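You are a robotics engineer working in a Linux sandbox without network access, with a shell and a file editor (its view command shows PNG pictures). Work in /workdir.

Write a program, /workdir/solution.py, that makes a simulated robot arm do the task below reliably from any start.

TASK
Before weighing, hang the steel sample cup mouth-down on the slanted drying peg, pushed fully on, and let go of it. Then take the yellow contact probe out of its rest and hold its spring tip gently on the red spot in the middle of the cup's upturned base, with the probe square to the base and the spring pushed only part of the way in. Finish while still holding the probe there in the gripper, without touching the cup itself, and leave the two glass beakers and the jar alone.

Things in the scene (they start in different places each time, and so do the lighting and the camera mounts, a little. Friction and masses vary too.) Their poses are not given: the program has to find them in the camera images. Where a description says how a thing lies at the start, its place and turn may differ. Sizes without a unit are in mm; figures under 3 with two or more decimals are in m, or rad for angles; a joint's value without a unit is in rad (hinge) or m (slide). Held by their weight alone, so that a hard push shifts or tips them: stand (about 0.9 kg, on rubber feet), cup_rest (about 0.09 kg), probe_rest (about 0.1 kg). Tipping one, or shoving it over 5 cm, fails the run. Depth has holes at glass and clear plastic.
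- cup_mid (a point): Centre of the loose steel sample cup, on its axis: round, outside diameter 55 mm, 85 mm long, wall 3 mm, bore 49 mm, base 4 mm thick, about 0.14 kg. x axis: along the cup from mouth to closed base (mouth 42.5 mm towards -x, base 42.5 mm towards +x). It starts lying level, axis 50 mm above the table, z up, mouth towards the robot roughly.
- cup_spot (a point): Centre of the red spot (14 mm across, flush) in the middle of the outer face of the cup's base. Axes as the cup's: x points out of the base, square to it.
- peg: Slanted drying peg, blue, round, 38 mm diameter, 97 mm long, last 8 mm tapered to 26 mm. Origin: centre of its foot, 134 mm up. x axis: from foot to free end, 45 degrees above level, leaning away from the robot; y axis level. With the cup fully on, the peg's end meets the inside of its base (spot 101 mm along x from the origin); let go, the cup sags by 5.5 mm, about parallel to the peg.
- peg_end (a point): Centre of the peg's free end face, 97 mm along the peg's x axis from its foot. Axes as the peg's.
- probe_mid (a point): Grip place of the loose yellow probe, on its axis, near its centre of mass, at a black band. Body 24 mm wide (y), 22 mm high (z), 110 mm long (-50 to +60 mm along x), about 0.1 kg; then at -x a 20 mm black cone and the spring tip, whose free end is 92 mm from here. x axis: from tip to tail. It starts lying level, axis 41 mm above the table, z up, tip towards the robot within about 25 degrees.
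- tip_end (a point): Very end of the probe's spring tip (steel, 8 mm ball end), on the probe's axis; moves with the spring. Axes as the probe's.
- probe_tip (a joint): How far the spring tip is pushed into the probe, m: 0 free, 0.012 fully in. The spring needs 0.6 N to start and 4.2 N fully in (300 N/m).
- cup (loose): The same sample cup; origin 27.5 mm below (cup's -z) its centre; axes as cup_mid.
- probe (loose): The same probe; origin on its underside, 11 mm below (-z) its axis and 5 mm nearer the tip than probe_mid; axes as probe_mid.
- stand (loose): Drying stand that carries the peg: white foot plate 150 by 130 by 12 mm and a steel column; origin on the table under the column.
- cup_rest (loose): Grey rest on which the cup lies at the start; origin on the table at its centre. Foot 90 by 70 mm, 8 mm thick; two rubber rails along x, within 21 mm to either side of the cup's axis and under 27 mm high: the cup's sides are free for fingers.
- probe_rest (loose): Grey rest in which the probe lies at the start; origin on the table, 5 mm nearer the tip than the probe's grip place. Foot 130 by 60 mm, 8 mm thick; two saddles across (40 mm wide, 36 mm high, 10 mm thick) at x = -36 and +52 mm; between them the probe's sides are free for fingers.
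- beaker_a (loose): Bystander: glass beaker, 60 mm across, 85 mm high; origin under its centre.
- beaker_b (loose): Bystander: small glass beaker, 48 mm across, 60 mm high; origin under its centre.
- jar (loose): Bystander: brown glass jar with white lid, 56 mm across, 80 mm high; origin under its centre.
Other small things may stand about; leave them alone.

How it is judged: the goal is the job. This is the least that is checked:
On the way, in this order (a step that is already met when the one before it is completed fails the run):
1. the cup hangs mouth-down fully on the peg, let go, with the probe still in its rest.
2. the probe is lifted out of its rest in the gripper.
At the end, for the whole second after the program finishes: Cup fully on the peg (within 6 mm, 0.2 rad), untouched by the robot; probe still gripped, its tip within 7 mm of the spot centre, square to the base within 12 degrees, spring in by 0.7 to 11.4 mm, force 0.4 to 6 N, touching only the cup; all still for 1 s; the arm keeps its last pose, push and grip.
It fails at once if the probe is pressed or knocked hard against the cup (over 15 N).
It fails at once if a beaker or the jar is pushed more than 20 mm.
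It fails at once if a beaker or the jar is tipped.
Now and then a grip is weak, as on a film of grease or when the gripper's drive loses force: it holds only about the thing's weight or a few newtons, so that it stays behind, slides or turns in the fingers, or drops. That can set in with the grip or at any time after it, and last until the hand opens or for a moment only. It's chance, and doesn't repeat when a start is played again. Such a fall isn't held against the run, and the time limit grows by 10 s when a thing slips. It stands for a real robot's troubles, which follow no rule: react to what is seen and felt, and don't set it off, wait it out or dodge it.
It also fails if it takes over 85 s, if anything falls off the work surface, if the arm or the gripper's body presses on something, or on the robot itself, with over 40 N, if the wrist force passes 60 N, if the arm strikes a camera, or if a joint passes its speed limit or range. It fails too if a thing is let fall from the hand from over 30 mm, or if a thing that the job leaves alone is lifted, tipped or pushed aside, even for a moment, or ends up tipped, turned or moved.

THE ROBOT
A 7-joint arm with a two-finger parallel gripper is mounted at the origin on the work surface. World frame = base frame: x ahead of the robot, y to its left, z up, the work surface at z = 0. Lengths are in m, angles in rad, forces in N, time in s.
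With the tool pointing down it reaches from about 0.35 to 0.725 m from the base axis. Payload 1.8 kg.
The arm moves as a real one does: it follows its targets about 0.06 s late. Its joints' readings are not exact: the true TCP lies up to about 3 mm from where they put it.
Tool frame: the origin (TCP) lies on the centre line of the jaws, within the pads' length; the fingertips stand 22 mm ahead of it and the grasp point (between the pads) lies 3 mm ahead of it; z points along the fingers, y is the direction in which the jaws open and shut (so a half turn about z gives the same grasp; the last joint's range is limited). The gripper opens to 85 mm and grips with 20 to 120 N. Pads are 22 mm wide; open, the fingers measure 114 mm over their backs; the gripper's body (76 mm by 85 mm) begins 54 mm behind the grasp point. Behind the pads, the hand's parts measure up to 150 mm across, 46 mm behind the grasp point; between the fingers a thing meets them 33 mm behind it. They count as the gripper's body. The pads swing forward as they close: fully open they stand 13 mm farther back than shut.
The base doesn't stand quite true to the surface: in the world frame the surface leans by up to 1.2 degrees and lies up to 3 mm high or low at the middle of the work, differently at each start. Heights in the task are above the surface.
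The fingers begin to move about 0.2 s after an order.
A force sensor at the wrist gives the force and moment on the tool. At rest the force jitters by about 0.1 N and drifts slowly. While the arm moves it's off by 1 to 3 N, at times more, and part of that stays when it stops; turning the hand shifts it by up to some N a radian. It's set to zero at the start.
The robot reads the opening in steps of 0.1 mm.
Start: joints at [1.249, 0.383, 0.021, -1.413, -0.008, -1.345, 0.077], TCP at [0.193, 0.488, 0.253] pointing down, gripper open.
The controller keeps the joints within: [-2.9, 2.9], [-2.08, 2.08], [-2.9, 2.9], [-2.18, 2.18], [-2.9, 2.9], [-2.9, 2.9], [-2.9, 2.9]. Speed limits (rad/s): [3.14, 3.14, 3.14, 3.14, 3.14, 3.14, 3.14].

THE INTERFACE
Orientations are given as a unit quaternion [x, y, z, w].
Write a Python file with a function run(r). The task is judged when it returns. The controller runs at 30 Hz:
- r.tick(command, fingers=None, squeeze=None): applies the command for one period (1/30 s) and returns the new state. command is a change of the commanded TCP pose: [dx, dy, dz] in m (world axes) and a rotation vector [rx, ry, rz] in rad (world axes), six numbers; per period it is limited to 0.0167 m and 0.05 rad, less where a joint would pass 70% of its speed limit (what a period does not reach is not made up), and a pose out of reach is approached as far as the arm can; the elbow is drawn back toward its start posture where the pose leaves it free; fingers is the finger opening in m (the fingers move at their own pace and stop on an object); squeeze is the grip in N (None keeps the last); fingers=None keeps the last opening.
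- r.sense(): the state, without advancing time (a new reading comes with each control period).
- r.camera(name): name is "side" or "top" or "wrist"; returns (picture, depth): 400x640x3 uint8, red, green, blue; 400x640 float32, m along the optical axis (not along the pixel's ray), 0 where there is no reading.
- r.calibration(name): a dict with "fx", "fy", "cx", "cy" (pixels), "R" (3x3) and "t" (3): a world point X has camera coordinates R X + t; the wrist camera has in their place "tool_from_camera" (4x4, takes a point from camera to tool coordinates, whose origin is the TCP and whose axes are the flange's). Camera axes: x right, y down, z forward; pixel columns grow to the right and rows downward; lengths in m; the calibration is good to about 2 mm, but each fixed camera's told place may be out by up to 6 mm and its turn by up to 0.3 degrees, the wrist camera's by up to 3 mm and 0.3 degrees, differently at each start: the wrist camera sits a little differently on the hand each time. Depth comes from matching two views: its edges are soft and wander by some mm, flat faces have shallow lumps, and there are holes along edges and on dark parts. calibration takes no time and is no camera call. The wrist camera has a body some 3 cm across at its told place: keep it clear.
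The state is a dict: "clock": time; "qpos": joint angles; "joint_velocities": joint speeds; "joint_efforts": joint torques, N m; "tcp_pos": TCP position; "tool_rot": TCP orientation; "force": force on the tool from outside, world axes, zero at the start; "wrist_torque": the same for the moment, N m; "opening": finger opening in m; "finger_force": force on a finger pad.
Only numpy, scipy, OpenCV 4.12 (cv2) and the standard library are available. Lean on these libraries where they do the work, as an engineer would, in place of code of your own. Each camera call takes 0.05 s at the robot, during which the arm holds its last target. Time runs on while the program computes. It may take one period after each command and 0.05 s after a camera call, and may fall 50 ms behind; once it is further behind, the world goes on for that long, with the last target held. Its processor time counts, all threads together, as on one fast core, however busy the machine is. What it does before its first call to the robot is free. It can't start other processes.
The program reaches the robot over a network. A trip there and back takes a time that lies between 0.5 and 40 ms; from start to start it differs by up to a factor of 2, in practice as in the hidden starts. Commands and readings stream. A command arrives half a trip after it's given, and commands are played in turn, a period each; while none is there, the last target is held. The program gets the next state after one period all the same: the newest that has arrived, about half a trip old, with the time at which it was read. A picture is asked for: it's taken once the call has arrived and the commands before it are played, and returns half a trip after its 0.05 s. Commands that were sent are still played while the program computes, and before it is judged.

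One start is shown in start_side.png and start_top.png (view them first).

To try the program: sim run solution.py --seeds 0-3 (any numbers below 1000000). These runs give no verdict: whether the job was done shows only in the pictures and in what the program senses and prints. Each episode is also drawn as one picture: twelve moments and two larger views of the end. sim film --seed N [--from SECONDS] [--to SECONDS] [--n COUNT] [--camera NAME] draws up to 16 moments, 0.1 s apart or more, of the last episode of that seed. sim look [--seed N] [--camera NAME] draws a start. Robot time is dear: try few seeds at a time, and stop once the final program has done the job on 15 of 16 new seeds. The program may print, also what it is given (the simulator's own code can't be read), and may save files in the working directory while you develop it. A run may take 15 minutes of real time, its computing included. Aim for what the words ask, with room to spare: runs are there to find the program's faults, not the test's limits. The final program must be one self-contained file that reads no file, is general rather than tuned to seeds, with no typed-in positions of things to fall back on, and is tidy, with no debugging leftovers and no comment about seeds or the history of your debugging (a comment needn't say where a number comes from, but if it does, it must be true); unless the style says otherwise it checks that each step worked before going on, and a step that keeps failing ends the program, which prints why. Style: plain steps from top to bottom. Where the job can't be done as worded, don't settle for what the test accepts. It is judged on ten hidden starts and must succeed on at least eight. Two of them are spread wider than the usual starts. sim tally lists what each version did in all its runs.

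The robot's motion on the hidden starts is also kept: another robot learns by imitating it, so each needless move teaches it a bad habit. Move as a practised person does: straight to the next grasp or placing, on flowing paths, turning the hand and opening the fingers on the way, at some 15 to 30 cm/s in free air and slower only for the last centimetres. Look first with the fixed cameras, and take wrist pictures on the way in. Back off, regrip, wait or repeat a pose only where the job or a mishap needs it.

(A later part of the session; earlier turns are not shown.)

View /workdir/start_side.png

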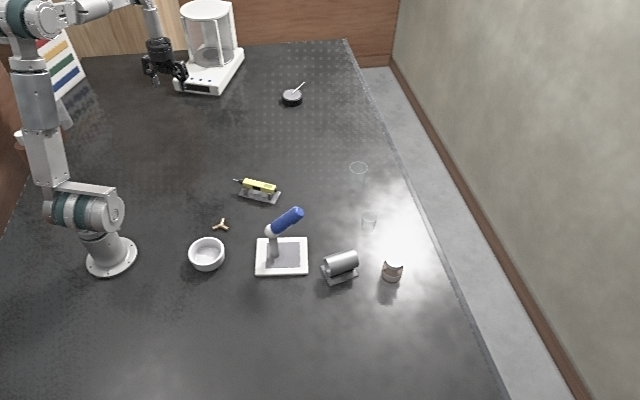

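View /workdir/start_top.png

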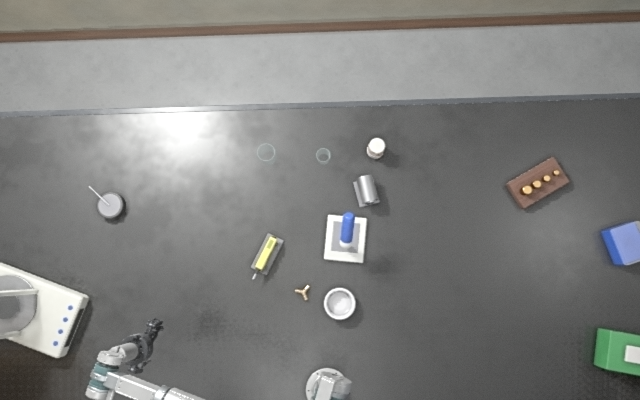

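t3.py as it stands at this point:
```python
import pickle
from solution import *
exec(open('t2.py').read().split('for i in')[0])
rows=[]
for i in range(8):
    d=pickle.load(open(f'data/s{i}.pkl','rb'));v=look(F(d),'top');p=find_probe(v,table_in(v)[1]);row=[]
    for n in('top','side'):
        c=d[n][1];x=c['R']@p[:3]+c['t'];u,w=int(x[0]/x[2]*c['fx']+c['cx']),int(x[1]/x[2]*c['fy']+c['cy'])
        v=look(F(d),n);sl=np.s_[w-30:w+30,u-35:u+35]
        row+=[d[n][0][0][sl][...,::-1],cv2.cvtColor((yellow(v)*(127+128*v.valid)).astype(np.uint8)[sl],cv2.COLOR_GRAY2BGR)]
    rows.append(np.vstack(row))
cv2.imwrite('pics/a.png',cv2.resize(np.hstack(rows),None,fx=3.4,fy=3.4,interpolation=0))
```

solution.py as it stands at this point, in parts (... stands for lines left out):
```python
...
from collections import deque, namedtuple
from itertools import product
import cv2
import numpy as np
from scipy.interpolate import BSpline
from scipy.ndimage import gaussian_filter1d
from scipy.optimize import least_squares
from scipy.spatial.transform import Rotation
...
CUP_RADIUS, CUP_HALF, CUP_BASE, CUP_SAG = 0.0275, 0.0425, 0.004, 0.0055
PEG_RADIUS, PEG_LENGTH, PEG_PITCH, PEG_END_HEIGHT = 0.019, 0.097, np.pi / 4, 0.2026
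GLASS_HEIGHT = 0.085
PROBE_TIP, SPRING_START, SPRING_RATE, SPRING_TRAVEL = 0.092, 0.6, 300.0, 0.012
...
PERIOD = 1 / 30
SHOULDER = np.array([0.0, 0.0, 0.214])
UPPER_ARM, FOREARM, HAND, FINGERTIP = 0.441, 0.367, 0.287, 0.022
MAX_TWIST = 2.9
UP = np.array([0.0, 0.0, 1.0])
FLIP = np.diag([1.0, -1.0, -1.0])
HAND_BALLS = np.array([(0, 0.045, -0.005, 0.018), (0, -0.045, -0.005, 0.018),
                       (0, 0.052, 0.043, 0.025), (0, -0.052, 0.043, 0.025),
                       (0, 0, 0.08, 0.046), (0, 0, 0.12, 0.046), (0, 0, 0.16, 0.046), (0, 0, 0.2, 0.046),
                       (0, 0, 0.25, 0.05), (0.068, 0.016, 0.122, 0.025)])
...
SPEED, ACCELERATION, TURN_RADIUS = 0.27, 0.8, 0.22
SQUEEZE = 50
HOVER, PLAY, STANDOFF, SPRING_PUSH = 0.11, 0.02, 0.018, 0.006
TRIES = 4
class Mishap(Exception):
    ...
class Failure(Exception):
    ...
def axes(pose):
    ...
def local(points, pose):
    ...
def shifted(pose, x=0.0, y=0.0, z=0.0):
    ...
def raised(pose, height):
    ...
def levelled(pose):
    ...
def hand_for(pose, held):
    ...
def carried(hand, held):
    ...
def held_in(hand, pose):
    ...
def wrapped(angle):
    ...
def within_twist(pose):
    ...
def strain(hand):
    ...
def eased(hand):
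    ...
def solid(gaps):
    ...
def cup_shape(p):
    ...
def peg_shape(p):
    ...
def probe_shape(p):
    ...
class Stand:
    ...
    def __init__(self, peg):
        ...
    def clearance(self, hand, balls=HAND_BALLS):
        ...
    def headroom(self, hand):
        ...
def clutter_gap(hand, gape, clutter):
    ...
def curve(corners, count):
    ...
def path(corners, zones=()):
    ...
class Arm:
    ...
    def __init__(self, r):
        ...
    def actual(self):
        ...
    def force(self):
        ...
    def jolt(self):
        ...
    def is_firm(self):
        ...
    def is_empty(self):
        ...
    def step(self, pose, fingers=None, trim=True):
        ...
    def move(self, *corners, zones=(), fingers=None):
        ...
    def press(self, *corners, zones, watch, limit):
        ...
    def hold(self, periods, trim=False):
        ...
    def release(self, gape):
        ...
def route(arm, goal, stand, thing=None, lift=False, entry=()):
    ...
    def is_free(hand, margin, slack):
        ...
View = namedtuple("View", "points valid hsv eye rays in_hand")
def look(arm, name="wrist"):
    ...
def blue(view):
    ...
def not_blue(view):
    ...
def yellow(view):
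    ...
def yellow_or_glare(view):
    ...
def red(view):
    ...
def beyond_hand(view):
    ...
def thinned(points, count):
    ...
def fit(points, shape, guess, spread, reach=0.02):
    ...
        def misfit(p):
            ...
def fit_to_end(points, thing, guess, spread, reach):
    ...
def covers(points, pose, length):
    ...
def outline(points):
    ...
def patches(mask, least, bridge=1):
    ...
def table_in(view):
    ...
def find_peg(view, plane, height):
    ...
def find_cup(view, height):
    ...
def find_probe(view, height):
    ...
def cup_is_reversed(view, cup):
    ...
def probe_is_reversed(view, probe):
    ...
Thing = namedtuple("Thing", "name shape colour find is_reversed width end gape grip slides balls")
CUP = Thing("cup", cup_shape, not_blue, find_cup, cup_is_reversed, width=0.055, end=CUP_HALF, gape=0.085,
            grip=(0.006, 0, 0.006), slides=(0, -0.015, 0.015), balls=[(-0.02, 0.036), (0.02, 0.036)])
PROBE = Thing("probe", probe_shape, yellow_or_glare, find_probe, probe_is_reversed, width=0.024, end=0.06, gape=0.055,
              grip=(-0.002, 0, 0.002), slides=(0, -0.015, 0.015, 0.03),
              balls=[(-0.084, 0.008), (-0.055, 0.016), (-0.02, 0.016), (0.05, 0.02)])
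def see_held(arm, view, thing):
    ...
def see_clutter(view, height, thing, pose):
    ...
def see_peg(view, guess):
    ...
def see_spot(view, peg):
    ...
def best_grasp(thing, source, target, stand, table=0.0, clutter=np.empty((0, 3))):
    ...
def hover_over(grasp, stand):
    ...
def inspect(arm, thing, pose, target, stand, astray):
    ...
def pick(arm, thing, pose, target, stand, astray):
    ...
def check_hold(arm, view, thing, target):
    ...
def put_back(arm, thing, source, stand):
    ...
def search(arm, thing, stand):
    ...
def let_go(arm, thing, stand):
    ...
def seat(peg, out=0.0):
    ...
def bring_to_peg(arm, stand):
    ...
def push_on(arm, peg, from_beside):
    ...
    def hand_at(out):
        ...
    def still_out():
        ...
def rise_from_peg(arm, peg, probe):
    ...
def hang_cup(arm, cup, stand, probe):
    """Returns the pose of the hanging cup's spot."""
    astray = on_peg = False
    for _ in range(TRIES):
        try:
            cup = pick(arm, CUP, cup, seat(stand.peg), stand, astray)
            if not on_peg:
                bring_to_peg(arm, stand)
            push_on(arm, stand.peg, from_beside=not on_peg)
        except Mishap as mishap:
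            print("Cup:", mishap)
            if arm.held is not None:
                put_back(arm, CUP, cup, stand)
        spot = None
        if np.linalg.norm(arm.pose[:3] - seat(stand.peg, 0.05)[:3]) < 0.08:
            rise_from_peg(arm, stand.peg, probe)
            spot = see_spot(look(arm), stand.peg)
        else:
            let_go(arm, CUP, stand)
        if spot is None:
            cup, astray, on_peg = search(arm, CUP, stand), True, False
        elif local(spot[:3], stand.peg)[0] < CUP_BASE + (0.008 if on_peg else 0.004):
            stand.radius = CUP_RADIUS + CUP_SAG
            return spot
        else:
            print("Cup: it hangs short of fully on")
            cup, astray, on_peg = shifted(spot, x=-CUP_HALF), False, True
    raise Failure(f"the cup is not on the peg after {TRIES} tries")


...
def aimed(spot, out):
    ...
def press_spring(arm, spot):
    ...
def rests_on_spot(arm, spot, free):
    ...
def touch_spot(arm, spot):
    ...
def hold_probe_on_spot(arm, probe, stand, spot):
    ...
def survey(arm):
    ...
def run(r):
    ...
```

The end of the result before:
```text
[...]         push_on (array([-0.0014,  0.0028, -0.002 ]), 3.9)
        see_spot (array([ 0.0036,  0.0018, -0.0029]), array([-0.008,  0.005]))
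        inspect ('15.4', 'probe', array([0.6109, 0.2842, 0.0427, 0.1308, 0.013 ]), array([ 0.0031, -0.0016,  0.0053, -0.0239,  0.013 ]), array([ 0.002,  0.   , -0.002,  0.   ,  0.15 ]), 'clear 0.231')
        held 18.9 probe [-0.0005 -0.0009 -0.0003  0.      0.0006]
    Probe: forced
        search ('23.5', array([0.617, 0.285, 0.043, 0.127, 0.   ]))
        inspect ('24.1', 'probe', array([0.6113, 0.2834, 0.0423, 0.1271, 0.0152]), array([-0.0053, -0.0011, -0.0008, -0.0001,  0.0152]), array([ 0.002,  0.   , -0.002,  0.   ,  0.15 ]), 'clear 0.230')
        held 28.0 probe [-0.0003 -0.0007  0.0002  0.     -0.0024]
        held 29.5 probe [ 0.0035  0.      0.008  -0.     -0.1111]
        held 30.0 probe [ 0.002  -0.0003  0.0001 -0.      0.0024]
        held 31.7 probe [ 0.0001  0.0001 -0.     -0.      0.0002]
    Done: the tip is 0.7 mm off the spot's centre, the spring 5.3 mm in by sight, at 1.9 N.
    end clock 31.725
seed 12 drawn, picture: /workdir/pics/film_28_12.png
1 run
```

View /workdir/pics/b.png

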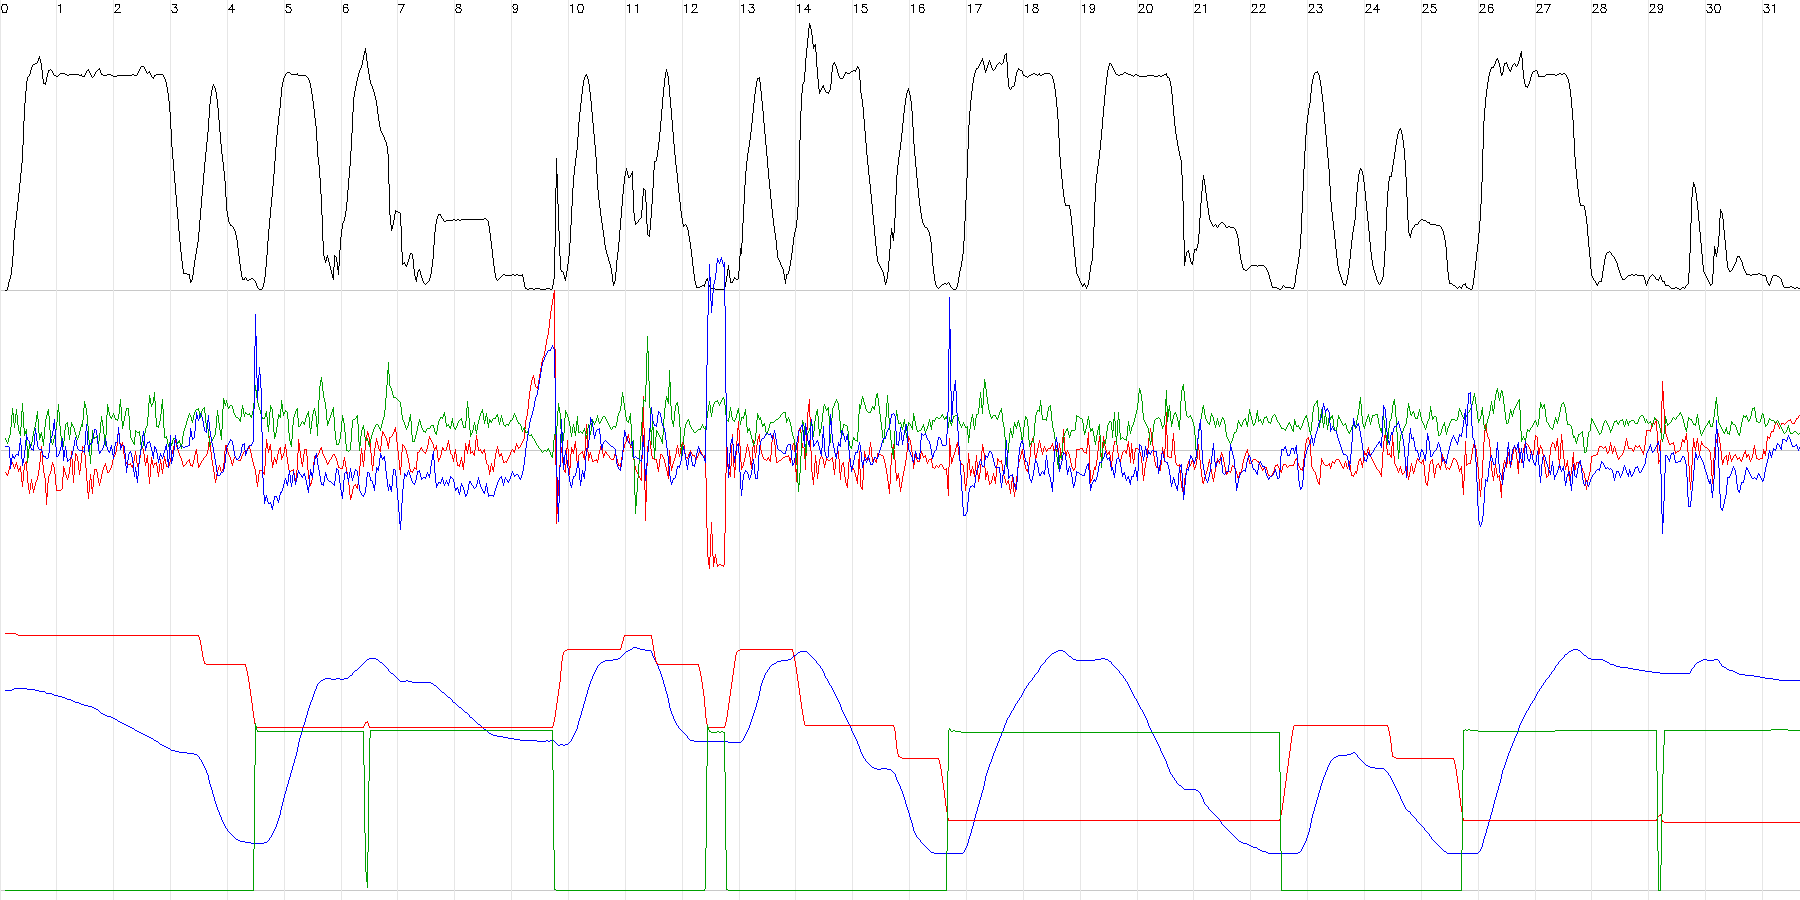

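```bash
cd /workdir; python3 - <<'E'
exec(open('ed.py').read())
rep('''    astray = on_peg = False
    for _ in range(TRIES):
        try:
            cup = pick(arm, CUP, cup, seat(stand.peg), stand, astray)
            if not on_peg:
''','''    source, astray, on_peg = cup, False, False
    for _ in range(TRIES):
        try:
            cup = pick(arm, CUP, cup, seat(stand.peg), stand, astray)
            if not on_peg:
                source = cup
''')
rep("put_back(arm, CUP, cup, stand)","put_back(arm, CUP, source, stand)")
save()
import pickle,cv2,numpy as np
d=pickle.load(open('data/run_0.pkl','rb'));im=d['pics'][-1][1][0]
cv2.imwrite('pics/a.png',cv2.resize(im[160:250,290:410,::-1],None,fx=9,fy=9,interpolation=cv2.INTER_CUBIC))
E
cat solution.py; awk 'length>120' solution.py; python3 -m pyflakes solution.py
```

View /workdir/pics/a.png

```text
"""Hang the sample cup on the drying peg, then hold the contact probe on its red spot.

A pose is (x, y, z, yaw, pitch): a place, and the heading and rise of an x axis.
The hand's pose is that of the tool frame with z turned up, so pitch 0 points the
fingers straight down and a positive pitch points them away from the robot.
The peg's pose is that of its free end. Units are m, rad, N and s.
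"""
from collections import deque, namedtuple
from itertools import product

import cv2
import numpy as np
from scipy.interpolate import BSpline
from scipy.ndimage import gaussian_filter1d
from scipy.optimize import least_squares
from scipy.spatial.transform import Rotation

# The things.
CUP_RADIUS, CUP_HALF, CUP_BASE, CUP_SAG = 0.0275, 0.0425, 0.004, 0.0055
PEG_RADIUS, PEG_LENGTH, PEG_PITCH, PEG_END_HEIGHT = 0.019, 0.097, np.pi / 4, 0.2026
GLASS_HEIGHT = 0.085
PROBE_TIP, SPRING_START, SPRING_RATE, SPRING_TRAVEL = 0.092, 0.6, 300.0, 0.012

# The robot. The balls (x, y, z, radius) cover the hand and its camera.
PERIOD = 1 / 30
SHOULDER = np.array([0.0, 0.0, 0.214])
UPPER_ARM, FOREARM, HAND, FINGERTIP = 0.441, 0.367, 0.287, 0.022
MAX_TWIST = 2.9
UP = np.array([0.0, 0.0, 1.0])
FLIP = np.diag([1.0, -1.0, -1.0])
HAND_BALLS = np.array([(0, 0.045, -0.005, 0.018), (0, -0.045, -0.005, 0.018),
                       (0, 0.052, 0.043, 0.025), (0, -0.052, 0.043, 0.025),
                       (0, 0, 0.08, 0.046), (0, 0, 0.12, 0.046), (0, 0, 0.16, 0.046), (0, 0, 0.2, 0.046),
                       (0, 0, 0.25, 0.05), (0.068, 0.016, 0.122, 0.025)])

# How the job is done.
SPEED, ACCELERATION, TURN_RADIUS = 0.27, 0.8, 0.22
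SQUEEZE = 50
HOVER, PLAY, STANDOFF, SPRING_PUSH = 0.11, 0.02, 0.018, 0.006
TRIES = 4


class Mishap(Exception):
    """A step went wrong in a way that another try may mend."""


class Failure(Exception):
    """The job cannot go on."""


# ---------------------------------------------------------------- poses

def axes(pose):
    cy, sy, cp, sp = np.cos(pose[3]), np.sin(pose[3]), np.cos(pose[4]), np.sin(pose[4])
    return np.array([[cy * cp, -sy, -cy * sp], [sy * cp, cy, -sy * sp], [sp, 0.0, cp]])


def local(points, pose):
    return (points - pose[:3]) @ axes(pose)


def shifted(pose, x=0.0, y=0.0, z=0.0):
    """The pose moved along its own axes."""
    return np.r_[pose[:3] + axes(pose) @ (x, y, z), pose[3:]]


def raised(pose, height):
    return pose + (0, 0, height, 0, 0)


def levelled(pose):
    return pose * (1, 1, 1, 1, 0)


def hand_for(pose, held):
    """The hand's pose that brings a thing, lying at `held` in the hand, to `pose`."""
    return shifted(pose - (0, 0, 0, 0, held[4]), *-held[:3])


def carried(hand, held):
    """The pose of a thing that lies at `held` in the hand."""
    return shifted(hand, *held[:3]) + (0, 0, 0, 0, held[4])


def held_in(hand, pose):
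    """How a thing at `pose` lies in the hand once the fingers have centred it."""
    x, _, z = local(pose[:3], hand)
    return np.array([x, 0, z, 0, pose[4] - hand[4]])


def wrapped(angle):
    return (angle + np.pi) % (2 * np.pi) - np.pi


def within_twist(pose):
    """The pose with a yaw that the last joint can reach."""
    bearing = np.arctan2(pose[1], pose[0])
    return np.r_[pose[:3], bearing + np.clip(wrapped(pose[3] - bearing), -MAX_TWIST, MAX_TWIST), pose[4]]


def strain(hand):
    """0 for an easy posture, 1 near a folded or stretched elbow or a straight wrist."""
    up = axes(hand)[:, 2]
    wrist = hand[:3] + HAND * up - SHOULDER
    span = np.linalg.norm(wrist)
    droop = np.arccos(np.clip((span**2 + FOREARM**2 - UPPER_ARM**2) / (2 * span * FOREARM), -1, 1))
    forearm = axes([0, 0, 0, np.arctan2(wrist[1], wrist[0]), np.arcsin(wrist[2] / span) - droop])[:, 0]
    bend = np.arccos(np.clip(-forearm @ up, -1, 1))
    return max(0.0, (0.46 - span) / 0.07, (span - 0.70) / 0.09, (0.7 - bend) / 0.5)


def eased(hand):
    """The pose with its pitch changed just enough to lie well within reach."""
    if strain(hand) <= 0.8:
        return hand
    options = [hand + (0, 0, 0, 0, change) for change in np.linspace(-0.5, 0.5, 21)]
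    return min(options, key=lambda p: max(strain(p), 0.8) + 0.1 * abs(p[4] - hand[4]))


# ---------------------------------------------------------------- shapes

def solid(gaps):
    """Signed distance to a body, from how far a point lies outside each of its bounds."""
    return np.linalg.norm(np.maximum(gaps, 0), axis=0) + np.minimum(np.max(gaps, axis=0), 0)


def cup_shape(p):
    return solid([abs(p[:, 0]) - CUP_HALF, np.hypot(p[:, 1], p[:, 2]) - CUP_RADIUS])


def peg_shape(p):
    radial = np.hypot(p[:, 1], p[:, 2])
    taper = 0.8 * (radial - 0.013) + 0.6 * p[:, 0]
    return np.max([p[:, 0], -PEG_LENGTH - p[:, 0], radial - PEG_RADIUS, taper], axis=0)


def probe_shape(p):
    return solid([abs(p[:, 0] - 0.005) - 0.055, abs(p[:, 1]) - 0.012, abs(p[:, 2]) - 0.011])


class Stand:
    """The peg's pose, and the room that the stand takes up, with or without the cup."""

    def __init__(self, peg):
        self.peg = peg
        self.radius = PEG_RADIUS + 0.003

    def clearance(self, hand, balls=HAND_BALLS):
        """Least gap between the balls, carried by the hand, and the column or the peg."""
        points = hand[:3] + balls[:, :3] @ axes(hand).T
        p = local(points, self.peg)
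        foot = shifted(self.peg, x=-PEG_LENGTH - 0.01)
        peg = solid([abs(p[:, 0] + 0.058) - 0.062, np.hypot(p[:, 1], p[:, 2]) - self.radius])
        column = solid([points[:, 2] - foot[2], np.linalg.norm(points[:, :2] - foot[:2], axis=1) - 0.02])
        return np.min(np.minimum(peg, column) - balls[:, 3])

    def headroom(self, hand):
        """How far the hand can rise straight up without coming close."""
        least = min(0.015, self.clearance(hand) - 0.002)
        height = 0.04
        while height < 0.125 and self.clearance(raised(hand, height + 0.015)) > least:
            height += 0.015
        return height


def clutter_gap(hand, gape, clutter):
    """Least gap between the hand, open by `gape`, and what stands on the table up to the clutter's points."""
    tips = [(x, side * (gape / 2 + 0.005), -0.014, 0.008) for x in (-0.005, 0.005) for side in (-1, 1)]
    balls = np.vstack([tips, HAND_BALLS[2:5], HAND_BALLS[-1]])
    offsets = (hand[:3] + balls[:, :3] @ axes(hand).T)[:, None] - clutter
    offsets[..., 2] = np.maximum(offsets[..., 2], 0)
    return np.min(np.linalg.norm(offsets, axis=2) - balls[:, 3:], initial=1.0)


# ---------------------------------------------------------------- moving

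def curve(corners, count):
    """Poses along the polygon with its corners rounded."""
    degree = min(2, len(corners) - 1)
    knots = np.r_[[0] * degree, np.linspace(0, 1, len(corners) - degree + 1), [1] * degree]
    return BSpline(knots, np.array(corners), degree)(np.linspace(0, 1, count))


def path(corners, zones=()):
    """Poses along the curve from rest to rest, one a period, each with the distance still to go.

    Each zone (distance from the end, speed) slows the last stretch down.
    """
    poses = curve(corners, 600)
    steps = np.diff(poses, axis=0)
    lengths = 1e-9 + np.maximum(np.linalg.norm(steps[:, :3], axis=1),
                                TURN_RADIUS * np.linalg.norm(steps[:, 3:], axis=1))
    along = np.r_[0, np.cumsum(lengths)]
    bend = np.linalg.norm(np.diff(steps[:, :3] / lengths[:, None], axis=0), axis=1) / lengths[1:]
    limit = np.r_[0, np.minimum(SPEED, np.sqrt(ACCELERATION / (bend + 1e-6))), 0]
    for distance, speed in zones:
        limit = np.where(along[-1] - along < distance, np.minimum(limit, speed), limit)
    ramp = 2 * ACCELERATION * along
    speeds = np.sqrt(np.maximum(0, np.minimum(
        np.minimum.accumulate(limit**2 - ramp) + ramp,
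        np.minimum.accumulate((limit**2 + ramp)[::-1])[::-1] - ramp)))
    times = np.r_[0, np.cumsum(2 * lengths / (speeds[1:] + speeds[:-1] + 1e-9))]
    ticks = np.arange(0, times[-1] + 2 * PERIOD, PERIOD)
    done = gaussian_filter1d(np.interp(ticks, times, along), 1.0, mode="nearest")
    done[-1] = along[-1]
    return zip(np.column_stack([np.interp(done, along, column) for column in poses.T]), along[-1] - done)


class Arm:
    """Keeps the pose the hand is sent to, and watches the force and the grip."""

    def __init__(self, r):
        self.r = r
        self.state = r.sense()
        self.pose = np.zeros(5)
        self.pose = self.actual()
        self.sent = deque([self.pose] * 4, maxlen=4)
        self.forces = deque([self.state["force"]] * 12, maxlen=12)
        self.held = None
        self.grip_width = None
        self.shaken = False

    def actual(self):
        x = Rotation.from_quat(self.state["tool_rot"]).as_matrix()[:, 0]
        yaw = self.pose[3] + wrapped(np.arctan2(x[1], x[0]) - self.pose[3])
        return np.r_[self.state["tcp_pos"], yaw, np.arcsin(x[2])]

    def force(self):
        return np.mean(list(self.forces)[-6:], axis=0)

    def jolt(self):
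        """How much the force has just changed; the sensor's slow wander drops out."""
        forces = np.array(self.forces)
        return np.linalg.norm(forces[-2:].mean(axis=0) - forces[:6].mean(axis=0))

    def is_firm(self):
        return self.state["finger_force"] > 0.4 * SQUEEZE

    def is_empty(self):
        """Whether the fingers have closed past the thing they held."""
        opening, force = self.state["opening"], self.state["finger_force"]
        return opening < 0.012 or (opening < self.grip_width - 0.008 and force < 1)

    def step(self, pose, fingers=None, trim=True):
        """One period towards `pose`. At low speed, what the arm is off by is trimmed out."""
        move = pose[:3] - self.pose[:3]
        turn = Rotation.from_matrix(axes(pose) @ axes(self.pose).T).as_rotvec()
        if trim:
            due = self.sent[0]
            pace = np.linalg.norm((pose - due) * (1, 1, 1, TURN_RADIUS, TURN_RADIUS)) / (4 * PERIOD)
            gain = 0.1 / (1 + (pace / 0.05)**2)
            actual = Rotation.from_quat(self.state["tool_rot"]).as_matrix() @ FLIP
            move = move + gain * (due[:3] - self.state["tcp_pos"])
            turn = turn + gain * Rotation.from_matrix(axes(due) @ actual.T).as_rotvec()
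        was_firm = self.is_firm()
        self.state = self.r.tick(np.r_[move, turn], fingers=fingers, squeeze=SQUEEZE)
        self.shaken |= was_firm and not self.is_firm()
        self.pose = pose
        self.sent.append(pose)
        self.forces.append(self.state["force"])
        if self.held is not None and self.is_empty():
            self.held = None
            stride = self.sent[-1] - self.sent[-2]
            for share in (0.8, 0.6, 0.4, 0.2):
                self.step(self.pose + share * stride, fingers=self.grip_width + 0.025)
            raise Mishap("it slipped out of the fingers")

    def move(self, *corners, zones=(), fingers=None):
        """A move through free air."""
        for pose, _ in path([self.pose, *corners], zones):
            self.step(pose, fingers)
        for _ in range(30):
            if np.all(abs(self.actual() - self.pose) < (0.012, 0.012, 0.012, 0.06, 0.06)):
                break
            self.step(self.pose, fingers)

    def press(self, *corners, zones, watch, limit):
        """A move that stops, and returns True, if within its last `watch` metres it meets something.

        If the grip has faltered since the held thing was last seen, it stops before that stretch.
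        """
        self.forces.extend([self.force()] * 6)
        for pose, left in path([self.pose, *corners], zones):
            self.step(pose, trim=left > 0.012)
            if left < watch and self.jolt() > limit:
                return True
            if watch < left < watch + 0.02 and self.shaken:
                break
        return False

    def hold(self, periods, trim=False):
        for _ in range(periods):
            self.step(self.pose, trim=trim)

    def release(self, gape):
        self.held = None
        for _ in range(30):
            self.step(self.pose, fingers=gape, trim=False)
            if self.state["opening"] > gape - 0.015:
                return
        raise Failure("the fingers do not open")


def route(arm, goal, stand, thing=None, lift=False, entry=()):
    """The corners of the shortest curve to the goal that keeps the hand, and the thing in it, off the stand.

    It sets off straight up if `lift` is set, and comes in over the corners of `entry`.
    """
    load = [(*shifted(arm.held, x)[:3], radius) for x, radius in thing.balls] if thing else []
    balls = np.vstack([HAND_BALLS, *load])
    first = [raised(arm.pose, stand.headroom(arm.pose))] if lift else []
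    start, end = [arm.pose, *first][-1], [*entry, goal][0]
    ends = [(pose[:3], stand.clearance(pose, balls) - 0.003) for pose in (arm.pose, goal)]
    end_strain = max(1.0, strain(arm.pose), strain(goal))

    def is_free(hand, margin, slack):
        wanted = min(margin, *(gap + 6 * margin * np.linalg.norm(hand[:3] - place) for place, gap in ends))
        return strain(hand) < end_strain + slack and stand.clearance(hand, balls) > wanted

    along, across, _ = axes(stand.peg).T
    bulges = [start + share * (end - start) + np.r_[size * direction, 0, 0]
              for share in (0.1, 0.4, 0.7, 0.95)
              for direction in (UP, along, 0.7 * (UP + across), 0.7 * (UP - across))
              for size in np.arange(0.03, 0.3, 0.045)]
    bulges.sort(key=lambda p: np.linalg.norm((p - start)[:3]) + np.linalg.norm((p - end)[:3]))
    for (margin, slack), middle in product(((0.035, 0.05), (0.012, 0.1), (-0.006, 0.4)), [None, *bulges]):
        if middle is None or stand.clearance(middle, balls) > margin:
            corners = [*first, *([] if middle is None else [eased(middle)]), *entry, goal]
            if all(is_free(hand, margin, slack) for hand in curve([arm.pose, *corners], 24)[1:-1]):
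                return corners
    raise Failure("there is no free way past the stand")


# ---------------------------------------------------------------- seeing

View = namedtuple("View", "points valid hsv eye rays in_hand")


def look(arm, name="wrist"):
    """A picture with each pixel's point and ray in the world, and from the wrist its point in the hand's frame."""
    lens = arm.r.calibration(name)
    before = arm.r.sense()
    picture, depth = arm.r.camera(name)
    after = arm.r.sense()
    rays = np.ones(depth.shape + (3,), np.float32)
    rays[..., 0] = (np.arange(depth.shape[1]) - lens["cx"]) / lens["fx"]
    rays[..., 1] = ((np.arange(depth.shape[0]) - lens["cy"]) / lens["fy"])[:, None]
    seen = rays * depth[..., None]
    in_hand = None
    if name == "wrist":
        mount = lens["tool_from_camera"]
        tool = Rotation.from_quat([before["tool_rot"], after["tool_rot"]]).mean().as_matrix()
        turn = tool @ mount[:3, :3]
        eye = (before["tcp_pos"] + after["tcp_pos"]) / 2 + tool @ mount[:3, 3]
        in_hand = cv2.transform(seen, FLIP @ mount[:3])
    else:
        turn, eye = lens["R"].T, -lens["R"].T @ lens["t"]
< truncated lines 358-533 >
...blue(view)], peg_shape, guess, (0.02, 0.02, 0.01, 0.15, 0.02))
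    if not covers(on, peg, 0.05):
        raise Mishap("the wrist camera does not see the peg")
    return peg


def see_spot(view, peg):
    """The pose of the red spot if the cup hangs on the peg, else None."""
    free = beyond_hand(view)
    p = local(view.points[free & red(view)], peg)
    marks = p[(abs(p[:, 0] - 0.035) < 0.05) & (np.hypot(p[:, 1], p[:, 2]) < 0.03)]
    spot = np.median(marks, axis=0) if len(marks) > 20 else (CUP_BASE, 0, -CUP_SAG)  # glare can hide the red
    guess = shifted(shifted(peg, *spot), x=-CUP_HALF)
    cup, on = fit_to_end(view.points[free & not_blue(view)], CUP, guess, (0.005, 0.005, 0.005, 0.05, 0.05), 0.006)
    hangs = covers(on, cup, 0.03) and np.hypot(*local(cup[:3], peg)[1:]) < 0.015 and len(on) > 500
    return shifted(cup, x=CUP_HALF) if hangs else None


# ---------------------------------------------------------------- picking up and putting back

def best_grasp(thing, source, target, stand, table=0.0, clutter=np.empty((0, 3))):
    """The hand's pose for a grasp that is clear of everything, and easy both here and at the thing's target.

    The hand leans back to grasp, so that it has to lean out less at the peg.
    """
    options = []
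    for lean, slide in product(np.linspace(-0.15, 0.55, 15), thing.slides):
        hand = shifted(shifted(within_twist(source), x=slide), *thing.grip) - (0, 0, 0, 0, lean)
        hand[2] = max(hand[2], table + FINGERTIP + 0.003 + 0.011 * abs(np.sin(hand[4])))
        worst = max(0.4, strain(raised(hand, 0.04)), strain(hand_for(target, held_in(hand, source))))
        cost = worst + 5 * max(0, worst - 1) + 0.2 * abs(lean - 0.25) + 8 * abs(slide)
        options += [(cost + 35 * rise, raised(hand, rise)) for rise in (0, 0.004, 0.008)]
    least, best = np.inf, None
    for cost, hand in sorted(options, key=lambda option: option[0]):
        if cost >= least:
            break
        cost += 60 * max(0, 0.012 - min(stand.clearance(hand), stand.clearance(raised(hand, 0.03))))
        cost += 100 * max(0, 0.004 - clutter_gap(hand, thing.width + PLAY, clutter))
        if cost < least:
            least, best = cost, hand
    return best


def hover_over(grasp, stand):
    """A place above the grasp to look from, moved off the stand if need be."""
    away = np.r_[grasp[:2] - shifted(stand.peg, x=-0.04)[:2], 0, 0, 0]
    options = [eased(raised(grasp, HOVER) + distance * away / np.linalg.norm(away))
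               for distance in (0, 0.025, 0.05, 0.075)]
    return max(options, key=lambda hand: min(0.02, stand.clearance(hand)))


def inspect(arm, thing, pose, target, stand, astray):
    """Come in above the thing, and return its measured pose and the grasp for it.

    One that went astray may lie the other way round, or still roll.
    """
    may_be_reversed = astray
    for _ in range(4):
        hover = hover_over(shifted(best_grasp(thing, pose, target, stand), x=0.03 * may_be_reversed), stand)
        arm.move(*route(arm, hover, stand), fingers=thing.gape)
        view = look(arm)
        plane, height = table_in(view)
        points = view.points[beyond_hand(view) & thing.colour(view) & (height > 0.008)]
        seen, on = fit(points[points[:, 2] > pose[2] - 0.012], thing.shape, pose, (0.02, 0.02, 0.02, 0.3, 0.1))
        if not covers(on, seen, 0.06):
            raise Mishap(f"the {thing.name} is not where it was seen")
        if may_be_reversed and thing.is_reversed(view, seen):
            pose, may_be_reversed = np.r_[seen[:3], seen[3] + np.pi, -seen[4]], False
        elif np.linalg.norm((seen - pose)[:2]) > (0.012 if astray else 0.025):
            pose = seen
        else:
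            clutter = see_clutter(view, height, thing, seen) if astray else np.empty((0, 3))
            return seen, best_grasp(thing, seen, target, stand, plane @ (*seen[:2], 1), clutter)
    raise Mishap(f"the {thing.name}'s pose is unclear")


def pick(arm, thing, pose, target, stand, astray):
    """Grip the thing, and return the pose it was taken from."""
    pose, grasp = inspect(arm, thing, pose, target, stand, astray)
    if strain(grasp) > 1.15 or stand.clearance(grasp) < -0.008:
        raise Failure(f"the {thing.name} lies where the hand cannot get at it")
    height = min(0.075, stand.headroom(grasp))
    corners = route(arm, grasp, stand, entry=[raised(grasp, height), raised(grasp, height / 2)])
    for hand, left in path([arm.pose, *corners], [(0.05, 0.08)] if astray else [(0.015, 0.08)]):
        arm.step(hand, fingers=0.0 if left < 0.001 else thing.width + PLAY)
        if left < 0.06 and arm.jolt() > 8:
            raise Mishap(f"the hand met something on its way to the {thing.name}")
    free = arm.force()
    for _ in range(20):
        opening = arm.state["opening"]
        give = np.clip(0.0003 * (min(arm.forces[-1][2], arm.forces[-2][2]) - free[2] - 6), 0, 0.002)
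        arm.step(raised(arm.pose, give), trim=opening > thing.width + 0.008)
        if arm.is_firm() and opening - arm.state["opening"] < 0.0003:
            break
    if abs(arm.state["opening"] - thing.width) > 0.004 or not arm.is_firm():
        raise Mishap(f"the fingers got no firm hold of the {thing.name}")
    arm.held, arm.grip_width = held_in(arm.actual(), pose), arm.state["opening"]
    return within_twist(pose)


def check_hold(arm, view, thing, target):
    """Measure the thing in the hand, and make sure that it can be brought to the target as it lies."""
    see_held(arm, view, thing)
    x, _, z, _, lean = arm.held
    if not -0.045 < x < 0.028 or z < -0.03 or not -0.3 < lean < 0.9 or strain(hand_for(target, arm.held)) > 1.1:
        raise Mishap(f"the {thing.name} has slid too far in the fingers")


def put_back(arm, thing, source, stand):
    """Lay a badly held thing down where it was taken from."""
    try:
        place = hand_for(source, arm.held * (1, 0, 1, 0, 1))
        place[4] = np.clip(place[4], -0.9, 0.6)
        arm.move(*route(arm, eased(raised(place, 0.08)), stand, thing))
        arm.shaken = False
        arm.press(raised(place, 0.04), raised(place, 0.02), raised(place, -0.001),
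                  zones=[(0.06, 0.08), (0.015, 0.03)], watch=0.06, limit=3.5)
    except Mishap as mishap:
        print("Putting it back:", mishap)


def search(arm, thing, stand):
    """Find a thing that was lost from the hand, drawing the arm aside if it hides it."""
    aside = np.array([0.2, 0.42 * np.sign(arm.pose[1] or 1), 0.3, 0.6 * np.sign(arm.pose[1]), 0])
    for attempt in range(4):
        if attempt == 2:
            arm.move(*route(arm, aside, stand))
        for name in ("wrist", "top", "side"):
            view = look(arm, name)
            pose = thing.find(view, table_in(view)[1])
            if pose is not None:
                return pose
        arm.hold(15)
    raise Failure(f"the {thing.name} is lost: no camera shows it lying within reach")


def let_go(arm, thing, stand):
    """Open the hand, and rise to where the wrist camera overlooks what lay in it."""
    arm.release(thing.gape)
    if arm.pose[2] < 0.14:
        over = hover_over(raised(arm.pose, 0.17 - HOVER - arm.pose[2]), stand)
        arm.move(raised(arm.pose, 0.04), over)


# ---------------------------------------------------------------- the cup

def seat(peg, out=0.0):
    """The held cup's pose on the peg's axis, `out` short of fully on."""
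    return shifted(peg, x=CUP_BASE - CUP_HALF + out, z=-0.001)


def bring_to_peg(arm, stand):
    """Lift the cup to beside the peg, where one picture shows both, and measure them."""
    ahead, aside, _ = local(arm.pose[:3], levelled(stand.peg))
    outlook = shifted(levelled(stand.peg), np.clip(ahead, -0.04, -0.015), np.copysign(0.12, aside) - 0.007, 0.06)
    outlook[4] = PEG_PITCH / 3 - arm.held[4]
    arm.move(*route(arm, eased(outlook), stand, CUP, lift=True))
    view = look(arm)
    check_hold(arm, view, CUP, seat(stand.peg))
    stand.peg = see_peg(view, stand.peg)


def push_on(arm, peg, from_beside):
    """Slide the cup down the peg until the peg's end is felt against its base."""
    def hand_at(out):
        return hand_for(seat(peg, out), arm.held)

    def still_out():
        return local(carried(arm.actual(), arm.held)[:3], seat(peg))[0]

    entry = [(arm.pose + hand_at(0.2)) / 2, hand_at(0.13), hand_at(0.1)] if from_beside else []
    try:
        for limit in (2.8, 4.5, 4.5):
            met = arm.press(*entry, hand_at(-0.008), zones=[(0.1, 0.09), (0.014, 0.018)], watch=0.096, limit=limit)
            if met and still_out() < 0.003:
                return
            see_held(arm, look(arm), CUP)
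            if still_out() < 0.003:
                return
            caught_on_end = still_out() > 0.06
            arm.move(hand_at(0.1 if caught_on_end else still_out() + 0.003))
            arm.hold(6, trim=True)
            entry = []
        if caught_on_end:
            raise Mishap("it does not go over the peg's end")
    except Mishap:
        if arm.held is not None:
            arm.move(hand_at(0.115))
        raise


def rise_from_peg(arm, peg, probe):
    """Open the hand and lift it off the cup, towards the probe, to where the wrist camera sees the spot."""
    arm.release(0.08)
    towards = 0.025 * np.sign(local(probe[:3], peg)[1])
    outlook = shifted(raised(np.r_[seat(peg, 0.006)[:3], arm.pose[3:]], 0.105), y=towards)
    arm.move(raised(arm.pose, min(0.08, outlook[2] - arm.pose[2])), outlook)


def hang_cup(arm, cup, stand, probe):
    """Returns the pose of the hanging cup's spot."""
    source, astray, on_peg = cup, False, False
    for _ in range(TRIES):
        try:
            cup = pick(arm, CUP, cup, seat(stand.peg), stand, astray)
            if not on_peg:
                source = cup
                bring_to_peg(arm, stand)
            push_on(arm, stand.peg, from_beside=not on_peg)
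        except Mishap as mishap:
            print("Cup:", mishap)
            if arm.held is not None:
                put_back(arm, CUP, source, stand)
        spot = None
        if np.linalg.norm(arm.pose[:3] - seat(stand.peg, 0.05)[:3]) < 0.08:
            rise_from_peg(arm, stand.peg, probe)
            spot = see_spot(look(arm), stand.peg)
        else:
            let_go(arm, CUP, stand)
        if spot is None:
            cup, astray, on_peg = search(arm, CUP, stand), True, False
        elif local(spot[:3], stand.peg)[0] < CUP_BASE + (0.008 if on_peg else 0.004):
            stand.radius = CUP_RADIUS + CUP_SAG
            return spot
        else:
            print("Cup: it hangs short of fully on")
            cup, astray, on_peg = shifted(spot, x=-CUP_HALF), False, True
    raise Failure(f"the cup is not on the peg after {TRIES} tries")


# ---------------------------------------------------------------- the probe

def aimed(spot, out):
    """The probe's pose, square to the base, with its free tip `out` before the spot."""
    return shifted(spot, x=PROBE_TIP + out)


def press_spring(arm, spot):
    """Set the tip on the spot and push the spring half way in. Returns the force as it read before they touched."""
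    free = arm.force()
    corners = [arm.pose, *(hand_for(aimed(spot, out), arm.held) for out in (0.011, 0.008, -SPRING_PUSH))]
    for hand, left in path(corners, [(0.025, 0.045), (0.012, 0.018)]):
        arm.step(hand)
        if left > SPRING_PUSH:
            free = arm.force()
        if left < 0.02 and arm.jolt() > 4:
            arm.move(hand_for(aimed(spot, STANDOFF), arm.held))
            break
    return free


def rests_on_spot(arm, spot, free):
    """Whether the probe stays put on the spot. The spring's depth is set by what is both seen and felt."""
    for _ in range(3):
        arm.hold(10, trim=True)
        before = arm.held
        see_held(arm, look(arm), PROBE)
        probe = carried(arm.actual(), arm.held)
        tip = local(shifted(probe, x=-PROBE_TIP)[:3], spot)
        push = (arm.force() - free) @ axes(spot)[:, 0]
        depth = (np.clip((push - SPRING_START) / SPRING_RATE, 0, SPRING_TRAVEL) - tip[0]) / 2
        if np.hypot(tip[1], tip[2]) > 0.0035 or abs(probe[4] - spot[4]) > 0.1 or tip[0] > 0.003 or not arm.is_firm():
            return False
        if abs(depth - SPRING_PUSH) > 0.002:
            nudge = np.clip(depth - SPRING_PUSH, -0.003, 0.003)
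            arm.move(arm.pose + np.r_[nudge * axes(spot)[:, 0], 0, 0], zones=[(0.01, 0.018)])
        elif np.all(abs(arm.held - before) < (0.001, 0.001, 0.001, 0.01, 0.012)):
            print(f"Done: the tip is {1000 * np.hypot(tip[1], tip[2]):.1f} mm off the spot's centre, "
                  f"the spring {-1000 * tip[0]:.1f} mm in by sight, at {push:.1f} N.")
            return True
    return False


def touch_spot(arm, spot):
    for _ in range(3):
        check_hold(arm, look(arm), PROBE, aimed(spot, 0))
        if not arm.is_firm():
            raise Mishap("the grip has gone weak")
        if rests_on_spot(arm, spot, press_spring(arm, spot)):
            return
        arm.move(arm.pose + np.r_[(STANDOFF + SPRING_PUSH) * axes(spot)[:, 0], 0, 0])
    raise Mishap("the probe does not stay on the spot")


def hold_probe_on_spot(arm, probe, stand, spot):
    astray = False
    for _ in range(TRIES):
        try:
            probe = pick(arm, PROBE, probe, aimed(spot, 0), stand, astray)
            entry, ready = (hand_for(aimed(spot, out), arm.held) for out in (STANDOFF + 0.05, STANDOFF))
            arm.move(*route(arm, ready, stand, PROBE, lift=True, entry=[entry]))
            return touch_spot(arm, spot)
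        except Mishap as mishap:
            print("Probe:", mishap)
            if arm.held is not None:
                put_back(arm, PROBE, probe, stand)
        let_go(arm, PROBE, stand)
        probe, astray = search(arm, PROBE, stand), True
    raise Failure(f"the probe is not on the spot after {TRIES} tries")


# ---------------------------------------------------------------- the job

def survey(arm):
    """The rough poses of the cup, the peg and the probe, from the fixed cameras."""
    found = {}
    for name in ("top", "top", "side", "top", "side"):
        view = look(arm, name)
        plane, height = table_in(view)
        seen = {"cup": find_cup(view, height), "peg": find_peg(view, plane, height), "probe": find_probe(view, height)}
        found = {key: pose for key, pose in seen.items() if pose is not None} | found
        if len(found) == len(seen):
            return found["cup"], found["peg"], found["probe"]
    raise Failure("the fixed cameras do not show the " + " or the ".join(seen.keys() - found.keys()))


def run(r):
    arm = Arm(r)
    try:
        cup, peg, probe = survey(arm)
        stand = Stand(peg)
        spot = hang_cup(arm, cup, stand, probe)
        hold_probe_on_spot(arm, probe, stand, spot)
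    except Failure as failure:
        print("Stopped:", failure)
    """Like fit, but not misled by a guess that is off along the axis: the +x end, which faces the camera, is matched."""
```

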